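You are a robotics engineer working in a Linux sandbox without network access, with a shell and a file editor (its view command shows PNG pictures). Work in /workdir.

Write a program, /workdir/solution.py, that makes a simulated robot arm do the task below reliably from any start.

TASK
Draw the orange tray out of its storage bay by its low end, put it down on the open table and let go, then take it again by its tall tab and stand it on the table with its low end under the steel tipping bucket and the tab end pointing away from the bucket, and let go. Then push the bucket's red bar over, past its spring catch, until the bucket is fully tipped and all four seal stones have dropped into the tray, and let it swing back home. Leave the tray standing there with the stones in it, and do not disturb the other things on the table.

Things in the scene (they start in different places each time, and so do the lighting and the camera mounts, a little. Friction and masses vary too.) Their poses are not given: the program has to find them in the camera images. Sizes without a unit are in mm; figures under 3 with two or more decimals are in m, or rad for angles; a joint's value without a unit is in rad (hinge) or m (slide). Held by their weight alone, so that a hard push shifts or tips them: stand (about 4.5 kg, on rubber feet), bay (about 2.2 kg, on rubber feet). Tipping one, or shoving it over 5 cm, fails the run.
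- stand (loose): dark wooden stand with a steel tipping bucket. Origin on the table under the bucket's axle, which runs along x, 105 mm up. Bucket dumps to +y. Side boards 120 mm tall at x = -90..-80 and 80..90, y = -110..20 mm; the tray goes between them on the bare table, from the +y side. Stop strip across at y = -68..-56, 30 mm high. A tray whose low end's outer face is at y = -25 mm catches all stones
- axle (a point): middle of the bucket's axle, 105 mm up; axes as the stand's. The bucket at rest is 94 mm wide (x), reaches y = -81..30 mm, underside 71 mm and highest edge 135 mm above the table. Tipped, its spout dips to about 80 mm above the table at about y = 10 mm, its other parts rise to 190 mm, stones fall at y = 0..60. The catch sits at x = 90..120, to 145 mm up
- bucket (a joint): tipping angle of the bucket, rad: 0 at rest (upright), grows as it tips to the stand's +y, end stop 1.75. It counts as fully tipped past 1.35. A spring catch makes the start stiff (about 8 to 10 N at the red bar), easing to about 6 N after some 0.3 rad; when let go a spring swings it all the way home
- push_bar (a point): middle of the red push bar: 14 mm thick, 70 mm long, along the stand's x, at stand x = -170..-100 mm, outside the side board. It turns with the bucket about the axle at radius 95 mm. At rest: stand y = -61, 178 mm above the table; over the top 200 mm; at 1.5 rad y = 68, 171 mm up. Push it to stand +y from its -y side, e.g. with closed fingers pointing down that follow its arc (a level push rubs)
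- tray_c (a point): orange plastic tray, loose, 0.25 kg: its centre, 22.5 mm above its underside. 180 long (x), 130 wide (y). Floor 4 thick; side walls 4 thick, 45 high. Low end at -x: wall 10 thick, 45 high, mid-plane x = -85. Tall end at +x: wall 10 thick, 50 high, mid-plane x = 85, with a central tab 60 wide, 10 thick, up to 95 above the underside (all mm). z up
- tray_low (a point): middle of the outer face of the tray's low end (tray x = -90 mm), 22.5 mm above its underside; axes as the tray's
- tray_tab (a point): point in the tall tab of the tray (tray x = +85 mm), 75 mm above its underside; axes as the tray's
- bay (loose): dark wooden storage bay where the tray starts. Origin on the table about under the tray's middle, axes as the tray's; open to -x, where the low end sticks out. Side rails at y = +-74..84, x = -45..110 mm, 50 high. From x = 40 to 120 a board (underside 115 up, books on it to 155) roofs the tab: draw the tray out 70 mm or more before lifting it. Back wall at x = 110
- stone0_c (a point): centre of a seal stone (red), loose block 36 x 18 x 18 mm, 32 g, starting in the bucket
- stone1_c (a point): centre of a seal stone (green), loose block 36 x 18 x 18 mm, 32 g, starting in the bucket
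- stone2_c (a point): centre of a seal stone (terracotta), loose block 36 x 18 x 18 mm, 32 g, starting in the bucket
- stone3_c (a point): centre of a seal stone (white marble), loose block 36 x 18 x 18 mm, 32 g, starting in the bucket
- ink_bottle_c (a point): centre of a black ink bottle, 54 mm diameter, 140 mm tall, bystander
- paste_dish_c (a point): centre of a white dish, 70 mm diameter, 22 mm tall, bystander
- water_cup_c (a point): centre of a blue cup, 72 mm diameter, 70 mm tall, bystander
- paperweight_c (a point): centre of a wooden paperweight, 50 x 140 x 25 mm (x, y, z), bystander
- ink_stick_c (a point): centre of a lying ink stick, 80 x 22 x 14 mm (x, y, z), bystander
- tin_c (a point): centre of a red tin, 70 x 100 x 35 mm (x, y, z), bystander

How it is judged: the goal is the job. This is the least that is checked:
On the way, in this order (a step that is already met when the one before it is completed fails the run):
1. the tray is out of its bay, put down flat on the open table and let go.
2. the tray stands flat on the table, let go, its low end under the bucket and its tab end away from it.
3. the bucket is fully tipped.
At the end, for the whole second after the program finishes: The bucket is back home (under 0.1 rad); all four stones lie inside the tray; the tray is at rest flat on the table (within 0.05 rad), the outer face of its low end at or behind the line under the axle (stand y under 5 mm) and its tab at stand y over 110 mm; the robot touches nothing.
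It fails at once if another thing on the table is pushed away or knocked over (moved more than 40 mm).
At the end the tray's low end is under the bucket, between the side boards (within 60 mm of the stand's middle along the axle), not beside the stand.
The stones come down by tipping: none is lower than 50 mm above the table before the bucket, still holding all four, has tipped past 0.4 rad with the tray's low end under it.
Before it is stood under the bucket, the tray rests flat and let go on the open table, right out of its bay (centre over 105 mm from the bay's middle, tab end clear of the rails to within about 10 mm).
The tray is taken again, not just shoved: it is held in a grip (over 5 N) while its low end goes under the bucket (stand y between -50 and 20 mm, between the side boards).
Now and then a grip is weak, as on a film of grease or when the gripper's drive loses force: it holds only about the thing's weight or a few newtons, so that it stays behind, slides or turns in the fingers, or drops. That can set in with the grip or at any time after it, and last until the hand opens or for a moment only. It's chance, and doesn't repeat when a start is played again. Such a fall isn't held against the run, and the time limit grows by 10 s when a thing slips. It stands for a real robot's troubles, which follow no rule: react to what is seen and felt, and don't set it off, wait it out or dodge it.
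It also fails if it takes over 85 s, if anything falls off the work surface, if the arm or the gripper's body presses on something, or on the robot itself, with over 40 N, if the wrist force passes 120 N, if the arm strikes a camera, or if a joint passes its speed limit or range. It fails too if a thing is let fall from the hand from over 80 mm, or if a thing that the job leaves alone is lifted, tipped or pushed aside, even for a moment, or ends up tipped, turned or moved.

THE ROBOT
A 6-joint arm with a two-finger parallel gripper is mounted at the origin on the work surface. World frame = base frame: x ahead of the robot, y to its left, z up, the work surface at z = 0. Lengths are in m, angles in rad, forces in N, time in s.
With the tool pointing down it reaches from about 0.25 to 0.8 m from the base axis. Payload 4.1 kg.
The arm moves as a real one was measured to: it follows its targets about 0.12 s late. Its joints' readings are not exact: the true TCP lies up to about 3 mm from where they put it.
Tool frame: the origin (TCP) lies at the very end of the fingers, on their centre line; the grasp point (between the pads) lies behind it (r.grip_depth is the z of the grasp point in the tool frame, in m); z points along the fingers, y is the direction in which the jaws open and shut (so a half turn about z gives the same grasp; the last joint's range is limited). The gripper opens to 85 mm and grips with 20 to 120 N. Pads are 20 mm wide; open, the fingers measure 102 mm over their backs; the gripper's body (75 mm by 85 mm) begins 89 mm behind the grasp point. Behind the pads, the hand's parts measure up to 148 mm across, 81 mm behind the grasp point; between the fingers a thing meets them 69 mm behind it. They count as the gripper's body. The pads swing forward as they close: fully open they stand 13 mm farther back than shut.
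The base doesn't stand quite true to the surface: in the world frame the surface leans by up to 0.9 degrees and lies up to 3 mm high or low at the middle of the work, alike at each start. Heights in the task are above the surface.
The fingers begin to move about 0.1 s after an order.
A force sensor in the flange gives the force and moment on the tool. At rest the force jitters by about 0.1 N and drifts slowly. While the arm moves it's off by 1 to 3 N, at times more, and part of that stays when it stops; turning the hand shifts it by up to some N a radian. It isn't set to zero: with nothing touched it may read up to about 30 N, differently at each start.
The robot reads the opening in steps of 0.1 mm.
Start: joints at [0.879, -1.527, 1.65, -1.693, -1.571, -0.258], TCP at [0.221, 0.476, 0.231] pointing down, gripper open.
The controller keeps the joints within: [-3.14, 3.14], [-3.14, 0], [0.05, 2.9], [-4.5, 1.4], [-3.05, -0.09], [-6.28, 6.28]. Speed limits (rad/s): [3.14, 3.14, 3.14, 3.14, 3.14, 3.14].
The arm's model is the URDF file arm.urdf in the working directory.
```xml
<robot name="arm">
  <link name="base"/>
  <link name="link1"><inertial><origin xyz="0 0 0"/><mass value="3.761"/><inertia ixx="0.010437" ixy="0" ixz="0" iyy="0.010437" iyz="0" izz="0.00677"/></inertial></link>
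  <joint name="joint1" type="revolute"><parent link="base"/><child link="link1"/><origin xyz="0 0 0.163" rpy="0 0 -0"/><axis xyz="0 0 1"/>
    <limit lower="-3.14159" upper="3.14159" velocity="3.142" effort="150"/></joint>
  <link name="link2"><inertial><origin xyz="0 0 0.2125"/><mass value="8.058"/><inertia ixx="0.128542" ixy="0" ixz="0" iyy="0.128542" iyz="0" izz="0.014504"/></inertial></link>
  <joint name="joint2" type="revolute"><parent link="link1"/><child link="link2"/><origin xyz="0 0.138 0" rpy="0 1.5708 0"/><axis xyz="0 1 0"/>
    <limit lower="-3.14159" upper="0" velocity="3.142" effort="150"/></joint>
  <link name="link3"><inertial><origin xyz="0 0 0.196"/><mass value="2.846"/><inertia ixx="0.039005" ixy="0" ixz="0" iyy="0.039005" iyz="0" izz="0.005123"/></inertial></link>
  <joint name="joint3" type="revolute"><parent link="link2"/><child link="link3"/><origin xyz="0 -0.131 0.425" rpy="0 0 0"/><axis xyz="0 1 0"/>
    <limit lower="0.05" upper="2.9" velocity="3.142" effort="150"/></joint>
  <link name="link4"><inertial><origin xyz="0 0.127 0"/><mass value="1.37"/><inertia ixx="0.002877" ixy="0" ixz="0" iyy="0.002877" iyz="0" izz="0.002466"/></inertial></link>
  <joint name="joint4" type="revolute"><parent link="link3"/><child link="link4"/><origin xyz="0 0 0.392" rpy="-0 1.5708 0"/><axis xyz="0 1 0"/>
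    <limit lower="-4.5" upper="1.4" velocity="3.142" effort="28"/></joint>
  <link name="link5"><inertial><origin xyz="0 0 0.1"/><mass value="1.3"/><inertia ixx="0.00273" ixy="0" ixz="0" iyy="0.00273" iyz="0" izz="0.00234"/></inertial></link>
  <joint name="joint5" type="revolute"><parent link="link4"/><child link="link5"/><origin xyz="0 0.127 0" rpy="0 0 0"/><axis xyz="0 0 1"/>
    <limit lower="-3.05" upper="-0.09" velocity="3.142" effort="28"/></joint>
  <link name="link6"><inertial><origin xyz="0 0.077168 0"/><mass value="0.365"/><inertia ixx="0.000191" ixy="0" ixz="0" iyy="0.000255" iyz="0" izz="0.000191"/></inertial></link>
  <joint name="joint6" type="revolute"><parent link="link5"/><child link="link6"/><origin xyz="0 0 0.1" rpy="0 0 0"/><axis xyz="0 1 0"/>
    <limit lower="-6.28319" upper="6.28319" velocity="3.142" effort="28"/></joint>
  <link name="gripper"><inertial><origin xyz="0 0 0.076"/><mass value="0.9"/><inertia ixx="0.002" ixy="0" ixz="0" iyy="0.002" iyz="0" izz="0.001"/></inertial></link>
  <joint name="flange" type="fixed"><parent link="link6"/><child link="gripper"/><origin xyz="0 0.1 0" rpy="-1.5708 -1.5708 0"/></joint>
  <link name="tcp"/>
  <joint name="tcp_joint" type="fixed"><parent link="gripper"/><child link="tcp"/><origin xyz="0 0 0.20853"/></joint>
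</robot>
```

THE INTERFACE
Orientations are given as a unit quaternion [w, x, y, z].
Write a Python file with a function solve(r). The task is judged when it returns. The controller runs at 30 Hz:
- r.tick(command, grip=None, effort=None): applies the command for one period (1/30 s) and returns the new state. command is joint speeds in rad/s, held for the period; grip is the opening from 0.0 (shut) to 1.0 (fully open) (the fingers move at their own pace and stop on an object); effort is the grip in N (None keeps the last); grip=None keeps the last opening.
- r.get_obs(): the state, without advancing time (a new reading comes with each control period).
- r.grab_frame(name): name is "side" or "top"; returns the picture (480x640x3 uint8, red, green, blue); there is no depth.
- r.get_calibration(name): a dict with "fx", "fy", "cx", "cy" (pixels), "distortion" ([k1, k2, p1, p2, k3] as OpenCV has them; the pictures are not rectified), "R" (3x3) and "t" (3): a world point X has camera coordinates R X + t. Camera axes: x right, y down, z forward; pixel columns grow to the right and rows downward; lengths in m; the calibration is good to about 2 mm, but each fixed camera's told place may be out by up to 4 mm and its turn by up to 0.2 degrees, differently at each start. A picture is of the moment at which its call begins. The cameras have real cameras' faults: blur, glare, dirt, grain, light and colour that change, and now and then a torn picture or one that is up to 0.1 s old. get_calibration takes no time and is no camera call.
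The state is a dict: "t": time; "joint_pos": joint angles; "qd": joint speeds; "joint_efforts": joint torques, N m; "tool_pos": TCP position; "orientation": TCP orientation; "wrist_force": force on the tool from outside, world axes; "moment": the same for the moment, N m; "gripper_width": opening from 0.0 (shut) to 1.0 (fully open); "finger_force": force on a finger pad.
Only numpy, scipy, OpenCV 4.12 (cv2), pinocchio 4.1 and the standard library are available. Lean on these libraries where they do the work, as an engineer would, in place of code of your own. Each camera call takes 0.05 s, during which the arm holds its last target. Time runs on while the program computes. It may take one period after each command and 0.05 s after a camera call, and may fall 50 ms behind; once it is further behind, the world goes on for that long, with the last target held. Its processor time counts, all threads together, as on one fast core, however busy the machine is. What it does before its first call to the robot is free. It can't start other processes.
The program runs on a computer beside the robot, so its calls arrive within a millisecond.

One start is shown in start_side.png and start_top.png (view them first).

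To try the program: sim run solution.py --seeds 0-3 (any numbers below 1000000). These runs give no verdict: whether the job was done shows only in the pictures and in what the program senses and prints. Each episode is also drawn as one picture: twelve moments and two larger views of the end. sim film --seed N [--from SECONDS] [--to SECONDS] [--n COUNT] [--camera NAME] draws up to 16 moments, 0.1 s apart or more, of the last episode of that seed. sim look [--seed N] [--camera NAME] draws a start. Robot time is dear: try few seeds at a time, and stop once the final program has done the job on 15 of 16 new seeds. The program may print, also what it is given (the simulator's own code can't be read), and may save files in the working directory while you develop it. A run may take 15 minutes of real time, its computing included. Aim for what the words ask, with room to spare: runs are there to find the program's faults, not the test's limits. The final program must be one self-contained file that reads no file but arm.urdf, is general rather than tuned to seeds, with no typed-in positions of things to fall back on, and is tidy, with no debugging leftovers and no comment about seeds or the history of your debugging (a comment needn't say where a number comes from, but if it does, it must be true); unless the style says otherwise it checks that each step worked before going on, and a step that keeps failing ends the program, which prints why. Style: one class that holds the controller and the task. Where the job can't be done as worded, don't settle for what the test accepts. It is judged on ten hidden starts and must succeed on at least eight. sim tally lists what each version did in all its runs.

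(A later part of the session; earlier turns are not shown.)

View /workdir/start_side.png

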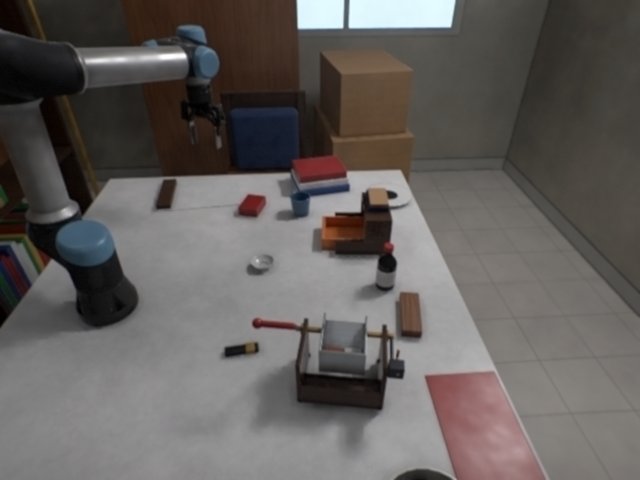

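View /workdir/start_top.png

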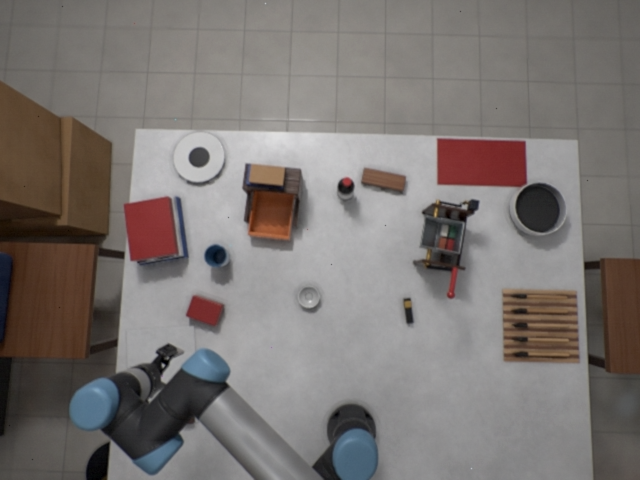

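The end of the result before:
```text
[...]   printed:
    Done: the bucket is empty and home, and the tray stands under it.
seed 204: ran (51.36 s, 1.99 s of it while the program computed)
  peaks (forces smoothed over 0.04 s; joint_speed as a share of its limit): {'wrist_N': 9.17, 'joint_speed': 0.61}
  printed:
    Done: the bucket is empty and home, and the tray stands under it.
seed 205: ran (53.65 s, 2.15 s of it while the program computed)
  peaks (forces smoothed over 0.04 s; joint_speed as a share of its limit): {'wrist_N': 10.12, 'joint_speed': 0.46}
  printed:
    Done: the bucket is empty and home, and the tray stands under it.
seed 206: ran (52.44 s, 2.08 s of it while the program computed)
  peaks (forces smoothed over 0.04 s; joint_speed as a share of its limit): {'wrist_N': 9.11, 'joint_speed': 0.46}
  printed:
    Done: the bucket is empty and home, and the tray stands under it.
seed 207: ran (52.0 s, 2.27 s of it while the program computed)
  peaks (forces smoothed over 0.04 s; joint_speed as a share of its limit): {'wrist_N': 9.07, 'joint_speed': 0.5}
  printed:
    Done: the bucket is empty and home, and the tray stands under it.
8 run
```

```bash
cd /workdir; sim run solution.py --seeds 208-215 | tee f3.txt | grep -v drawn; python - <<'E'
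import cv2,glob,numpy as np
ims=[]
for s in range(200,216):
    im=cv2.imread(glob.glob(f'pics/film_*_{s}.png')[0])[675:,:600]
    c=cv2.resize(im[130:330,190:450],None,fx=1.8,fy=1.8,interpolation=cv2.INTER_CUBIC);cv2.putText(c,str(s),(5,20),0,.7,(255,0,0),2);ims.append(c)
cv2.imwrite('z.png',np.vstack([np.hstack(ims[i:i+4]) for i in range(0,16,4)]))
ims=[]
for s in range(200,216):
    im=cv2.imread(glob.glob(f'pics/film_*_{s}.png')[0])[675:,:600]
    f=im.astype(float);o=cv2.GaussianBlur(np.clip(np.minimum(f[...,2]-f[...,1],3*(f[...,1]-f[...,0])),0,None)[150:290,300:420],(0,0),10)
    v,u=np.unravel_index(o.argmax(),o.shape);v+=150;u+=300
    c=cv2.resize(im[v-36:v+36,u-35:u+59],None,fx=5,fy=5,interpolation=cv2.INTER_CUBIC);c=(255*(c/c.max())**.75).astype(np.uint8);cv2.putText(c,str(s),(5,20),0,.7,(255,0,0),2);ims.append(c)
cv2.imwrite('z1.png',np.vstack([np.hstack(ims[i:i+4]) for i in range(0,16,4)]))
E
sim tally solution.py
```

View /workdir/z.png

View /workdir/z1.png

```text
seed 208: ran (51.04 s, 2.11 s of it while the program computed)
  peaks (forces smoothed over 0.04 s; joint_speed as a share of its limit): {'wrist_N': 9.49, 'joint_speed': 0.47}
  printed:
    Done: the bucket is empty and home, and the tray stands under it.
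seed 209: ran (51.29 s, 2.19 s of it while the program computed)
  peaks (forces smoothed over 0.04 s; joint_speed as a share of its limit): {'wrist_N': 9.55, 'joint_speed': 0.59}
  printed:
    Done: the bucket is empty and home, and the tray stands under it.
seed 210: ran (52.59 s, 1.96 s of it while the program computed)
  peaks (forces smoothed over 0.04 s; joint_speed as a share of its limit): {'wrist_N': 9.71, 'joint_speed': 0.48}
  printed:
    Done: the bucket is empty and home, and the tray stands under it.
seed 211: ran (51.25 s, 2.22 s of it while the program computed)
  peaks (forces smoothed over 0.04 s; joint_speed as a share of its limit): {'wrist_N': 9.39, 'joint_speed': 0.49}
  printed:
    Done: the bucket is empty and home, and the tray stands under it.
seed 212: ran (49.98 s, 2.05 s of it while the program computed)
  peaks (forces smoothed over 0.04 s; joint_speed as a share of its limit): {'wrist_N': 18.96, 'joint_speed': 0.5}
  printed:
    Done: the bucket is empty and home, and the tray stands under it.
seed 213: ran (50.7 s, 1.97 s of it while the program computed)
  peaks (forces smoothed over 0.04 s; joint_speed as a share of its limit): {'wrist_N': 9.68, 'joint_speed': 0.61}
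  printed:
    Done: the bucket is empty and home, and the tray stands under it.
seed 214: ran (50.74 s, 1.94 s of it while the program computed)
  peaks (forces smoothed over 0.04 s; joint_speed as a share of its limit): {'wrist_N': 9.86, 'joint_speed': 0.52}
  printed:
    Done: the bucket is empty and home, and the tray stands under it.
seed 215: ran (51.72 s, 2.02 s of it while the program computed)
  peaks (forces smoothed over 0.04 s; joint_speed as a share of its limit): {'wrist_N': 8.99, 'joint_speed': 0.48}
  printed:
    Done: the bucket is empty and home, and the tray stands under it.
8 run
version 1, cap.py: 2 runs, on seeds 0-1; peak wrist force 0 N, highest fall 0 mm, largest shift of a thing to be left alone 0 mm
version 2, cap.py: 19 runs, on seeds 2-19,103; peak wrist force 0 N, highest fall 0 mm, largest shift of a thing to be left alone 0 mm
version 3, probe.py: 1 runs, on seeds 7; peak wrist force 76 N, highest fall 0 mm, largest shift of a thing to be left alone 0 mm
version 4, dev.py: 1 runs, on seeds 1; peak wrist force 14 N, highest fall 61 mm, largest shift of a thing to be left alone 0 mm
version 5, dev.py: 4 runs, on seeds 2-5; peak wrist force 10 N, highest fall 51 mm, largest shift of a thing to be left alone 0 mm
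version 6, inj6.py: 1 runs, on seeds 6; peak wrist force 22 N, highest fall 38 mm, largest shift of a thing to be left alone 16 mm
version 7, inj10.py: 1 runs, on seeds 10; peak wrist force 9 N, highest fall 41 mm, largest shift of a thing to be left alone 0 mm
version 8, dev.py: 8 runs, on seeds 20-27; peak wrist force 10 N, highest fall 63 mm, largest shift of a thing to be left alone 0 mm
version 9, solution.py: 8 runs, on seeds 100-107; peak wrist force 24 N, highest fall 62 mm, largest shift of a thing to be left alone 0 mm
version 10, dev.py: 3 runs, on seeds 102-103,105; peak wrist force 25 N, highest fall 61 mm, largest shift of a thing to be left alone 0 mm
version 11, solution.py as it stands: 16 runs, on seeds 200-215; peak wrist force 20 N, highest fall 53 mm, largest shift of a thing to be left alone 0 mm
```

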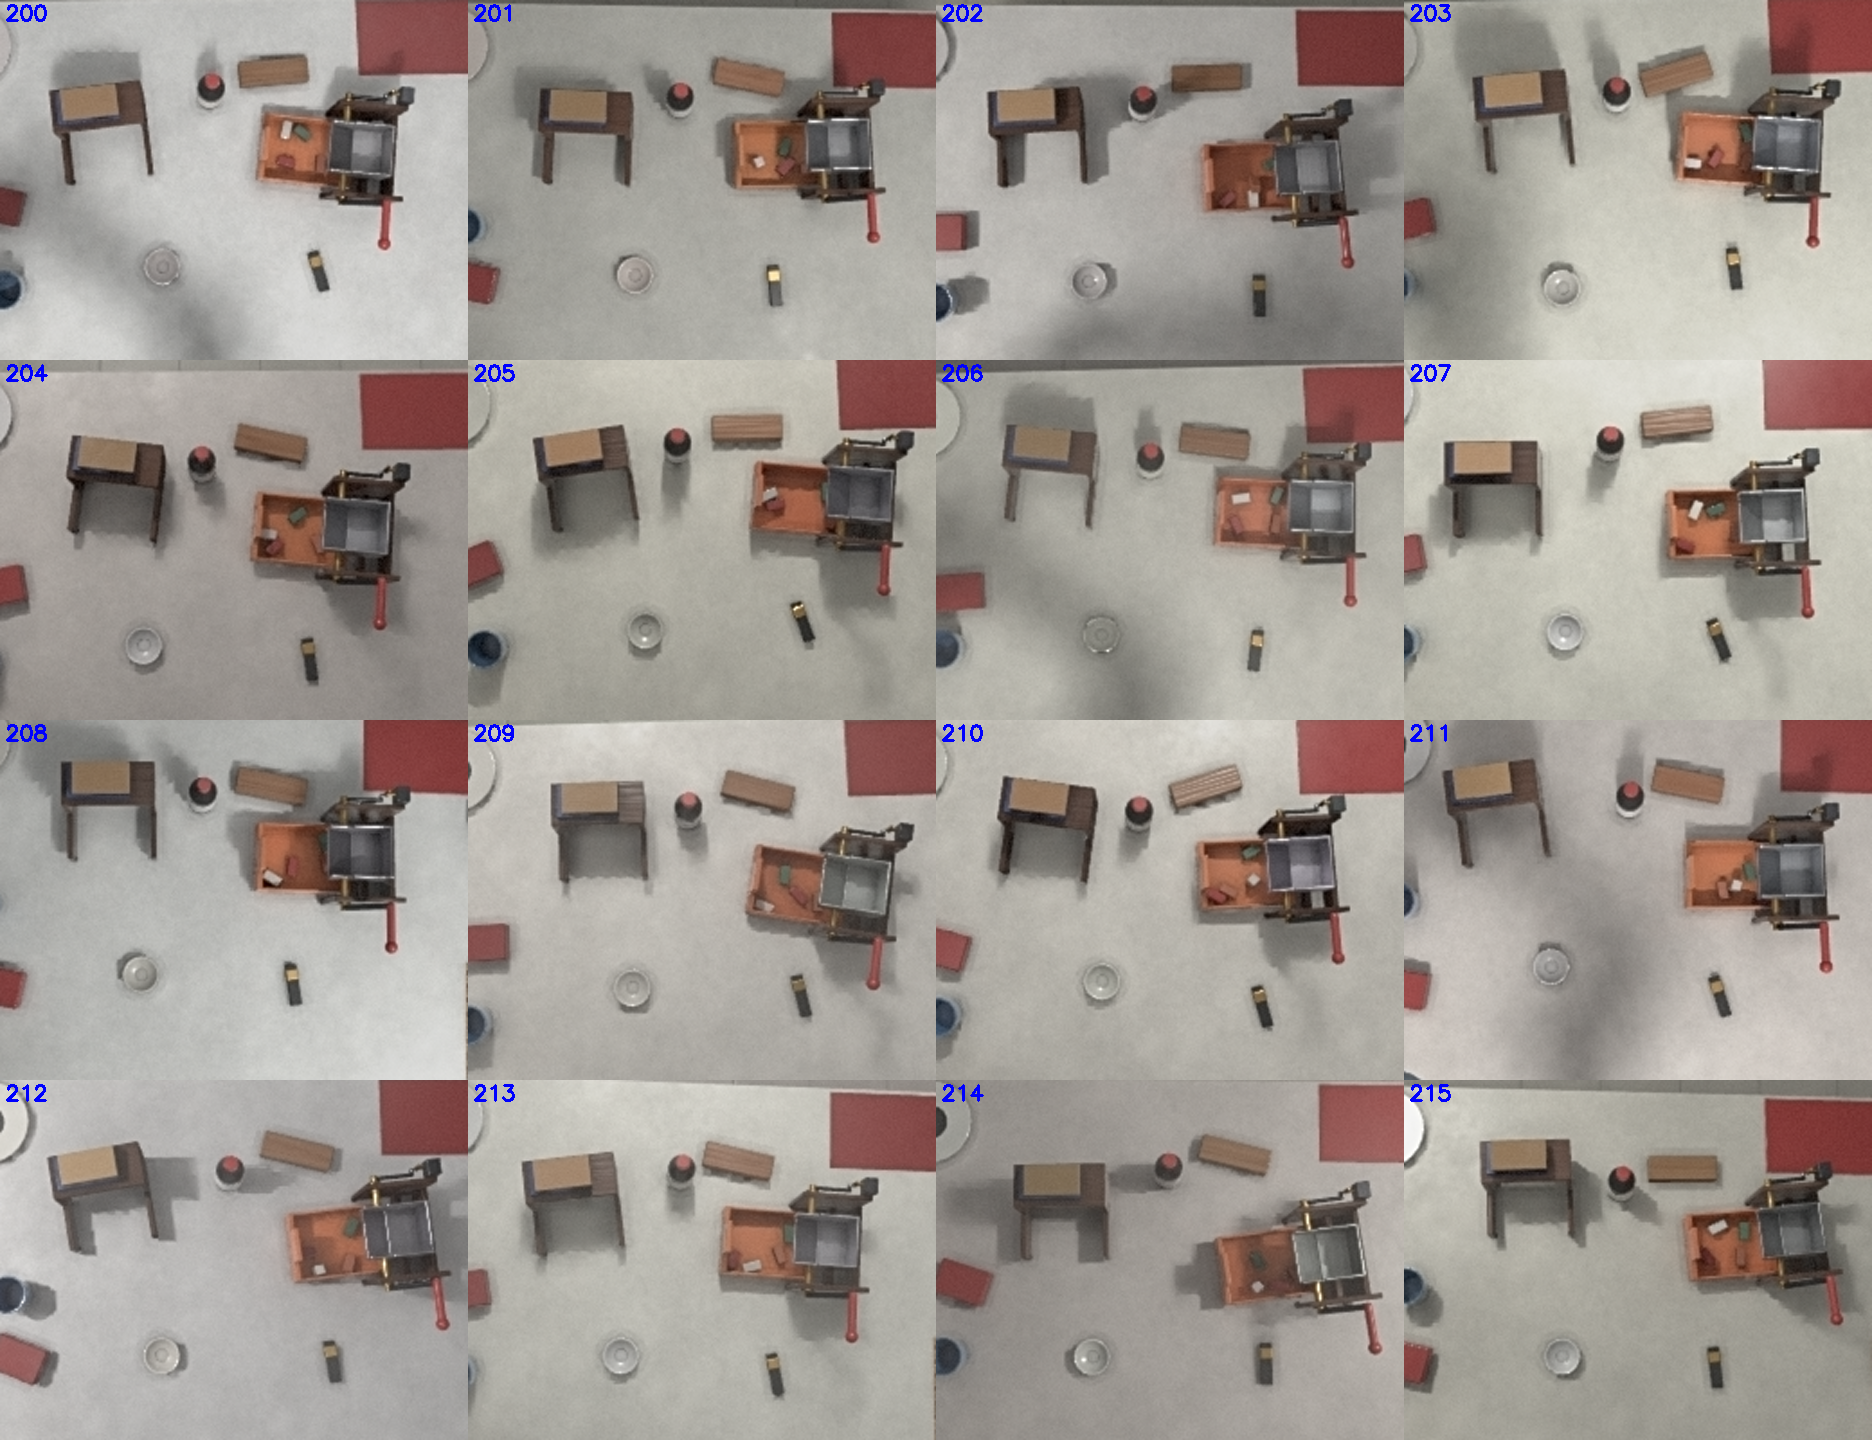

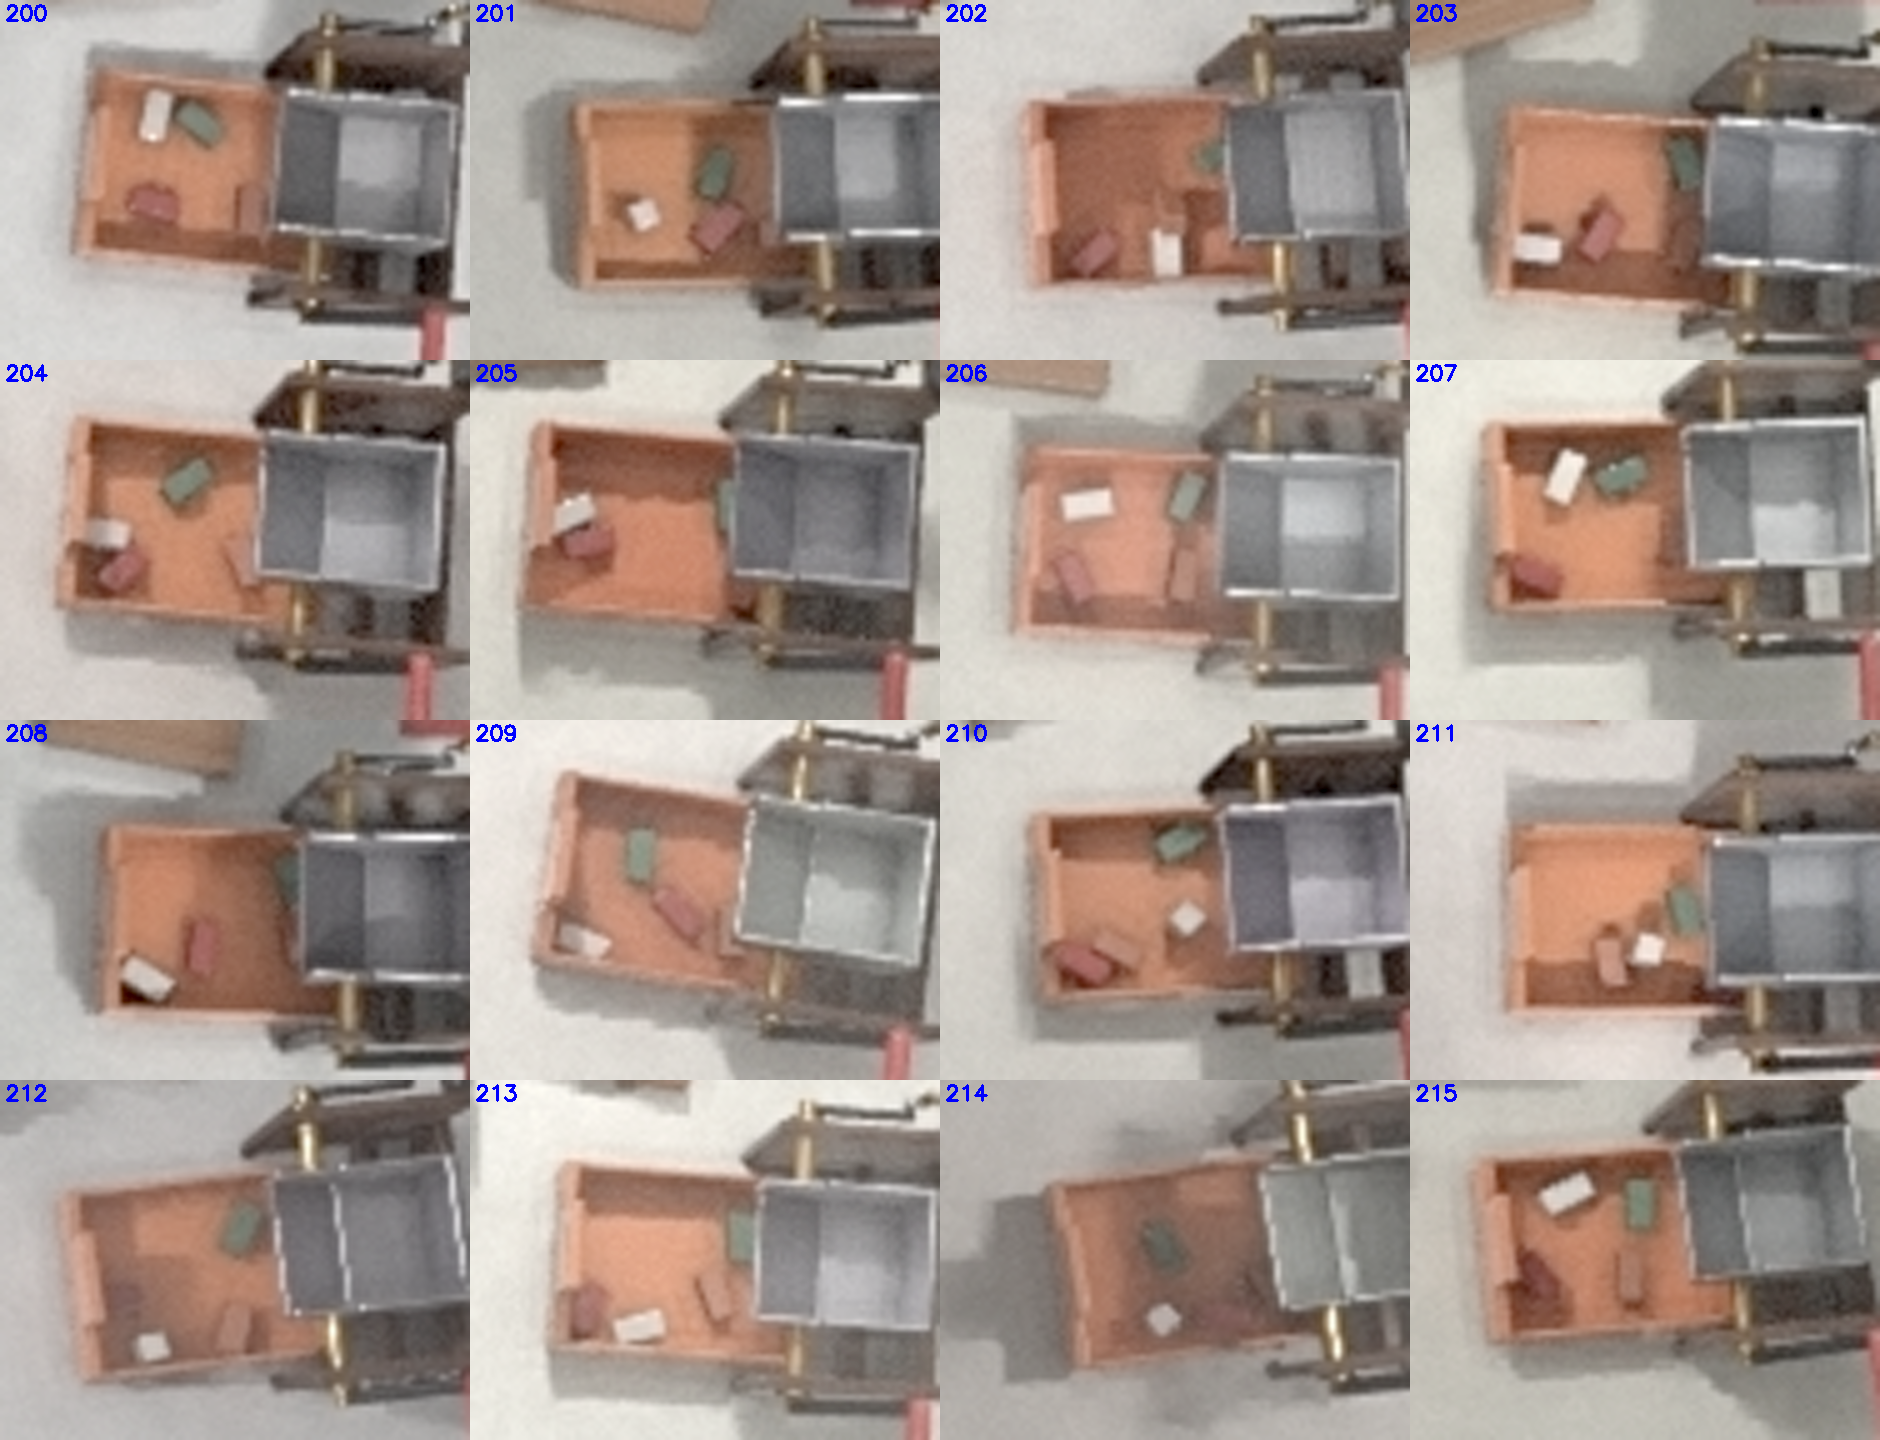

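```bash
cd /workdir; python - <<'E'
import cv2,glob,numpy as np
ims=[]
for s in (201,202,205,207,208,211):
    im=cv2.imread(glob.glob(f'pics/film_*_{s}.png')[0])[675:,600:]
    c=cv2.resize(im[220:390,240:420],None,fx=3.3,fy=3.3,interpolation=cv2.INTER_CUBIC);c=(255*(c/c.max())**.6).astype(np.uint8);cv2.putText(c,str(s),(5,20),0,.7,(255,0,0),2);ims.append(c)
cv2.imwrite('z.png',np.vstack([np.hstack(ims[i:i+3]) for i in (0,3)]))
E
grep -n -i -E "seed|debug|pickle|open\(" solution.py; awk 'length>120' solution.py; grep -n "#" solution.py; wc -l solution.py
```

View /workdir/z.png

```text
17:# How a surface differs from the bare table: (darker, warmer in colour); nan where that varies.
68:LOW_END, TAB = np.array([-0.085, 0, 0.017]), np.array([0.085, 0, 0.057])  # fingertips on the tray
69:UNDER_BUCKET = np.array([0, 0.061, np.pi / 2])  # the tray's goal in the stand's frame
70:PAST_ROOF, PAST_RAILS = -0.078, -0.15  # the tray's x in the bay's frame when it has cleared them
71:LOW_CARRY = 0.01  # passes under the roof and the bucket
72:HIGH_CARRY = 0.05  # passes over the dish, even if the tray slides down to the fingertips
75:CELL = 0.004  # of the maps of the table
106:        self.park = self.hand.copy()  # the arm starts clear of both cameras' views
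111:    # ---- Arm ----
195:    # ---- Sight ----
276:            offsets = np.rint(4 * moves @ slope).astype(int).T  # in quarter pixels
386:        # A plain mark counts as tall as the tin; a faint one may be a shadow and counts as flat.
411:    # ---- Planning ----
452:        cost += 5000 * (room == 0) + 6 * np.clip(1 - floor_room / 0.02, 0, 1)  # rather round low things than over
481:    # ---- Handling the tray ----
543:    # ---- The task ----
586:        overlap = 0.025 - 0.007 * angle  # the bar rolls down the fingers as it turns
643 solution.py
```

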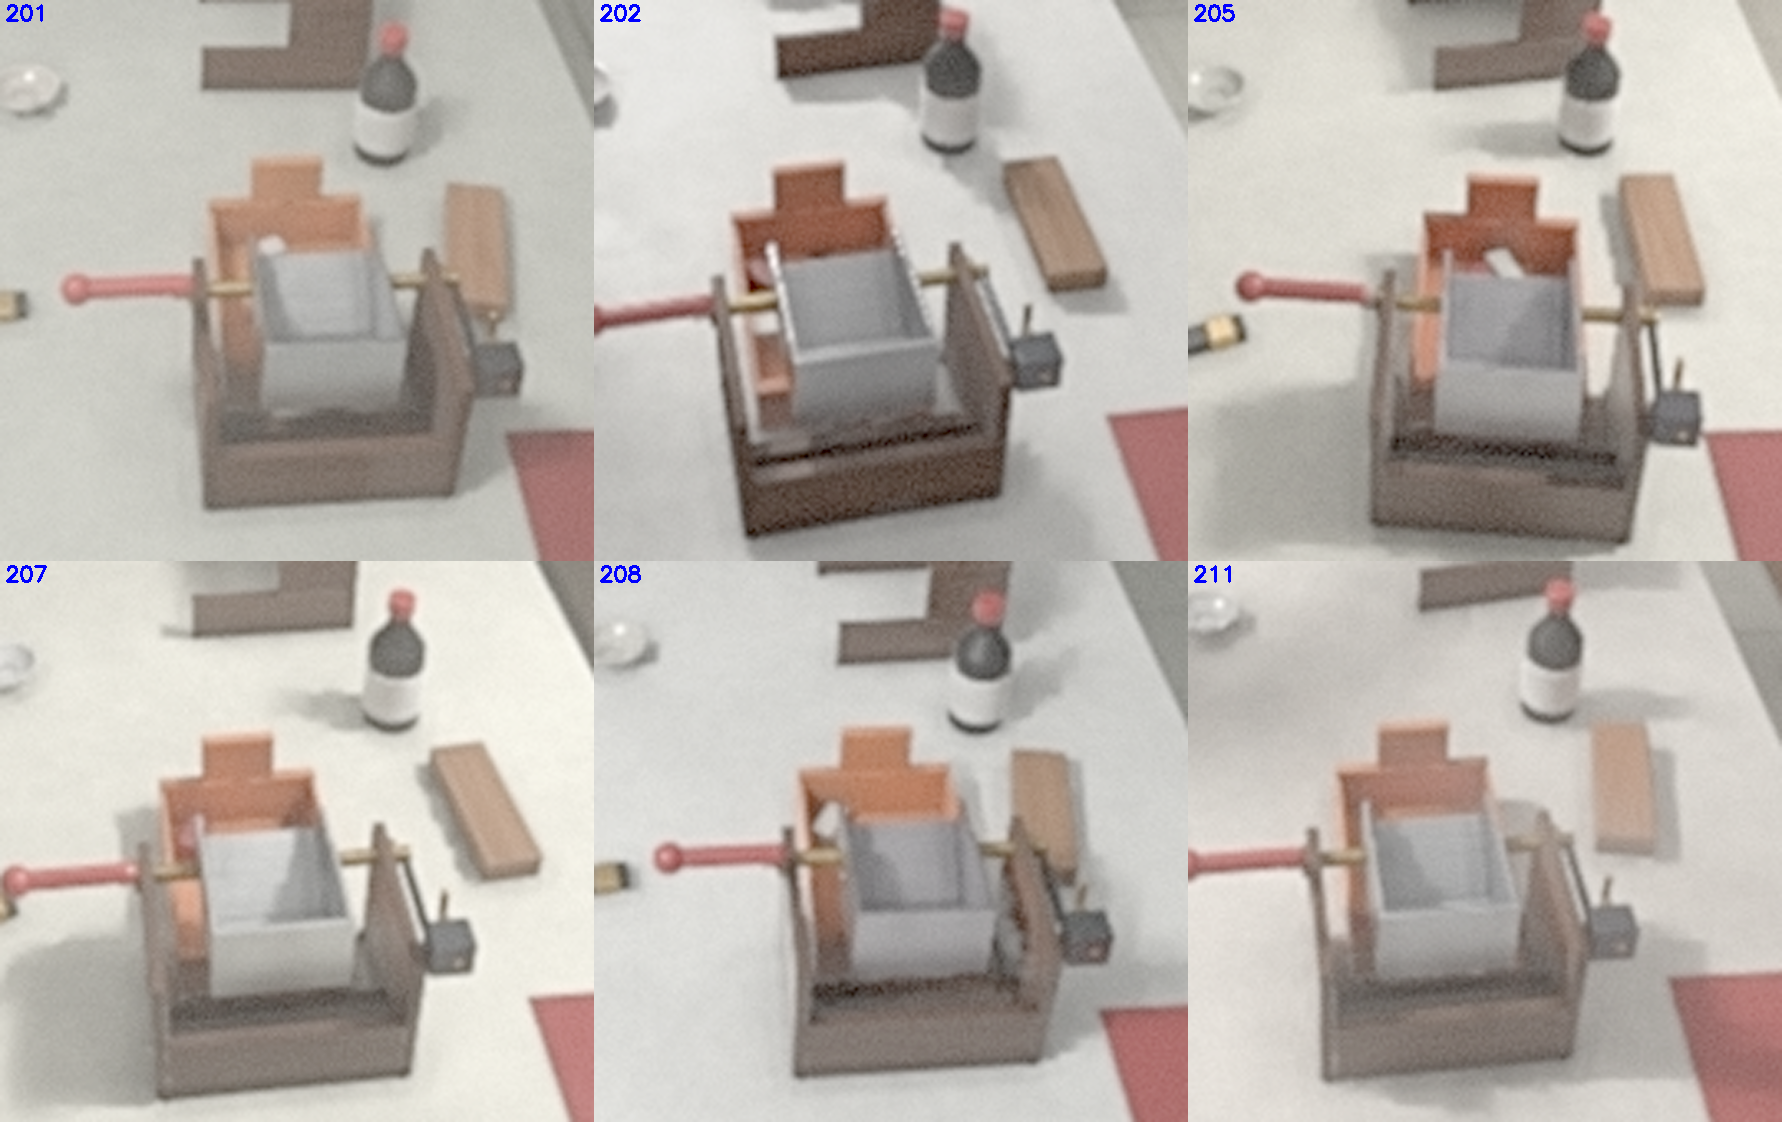

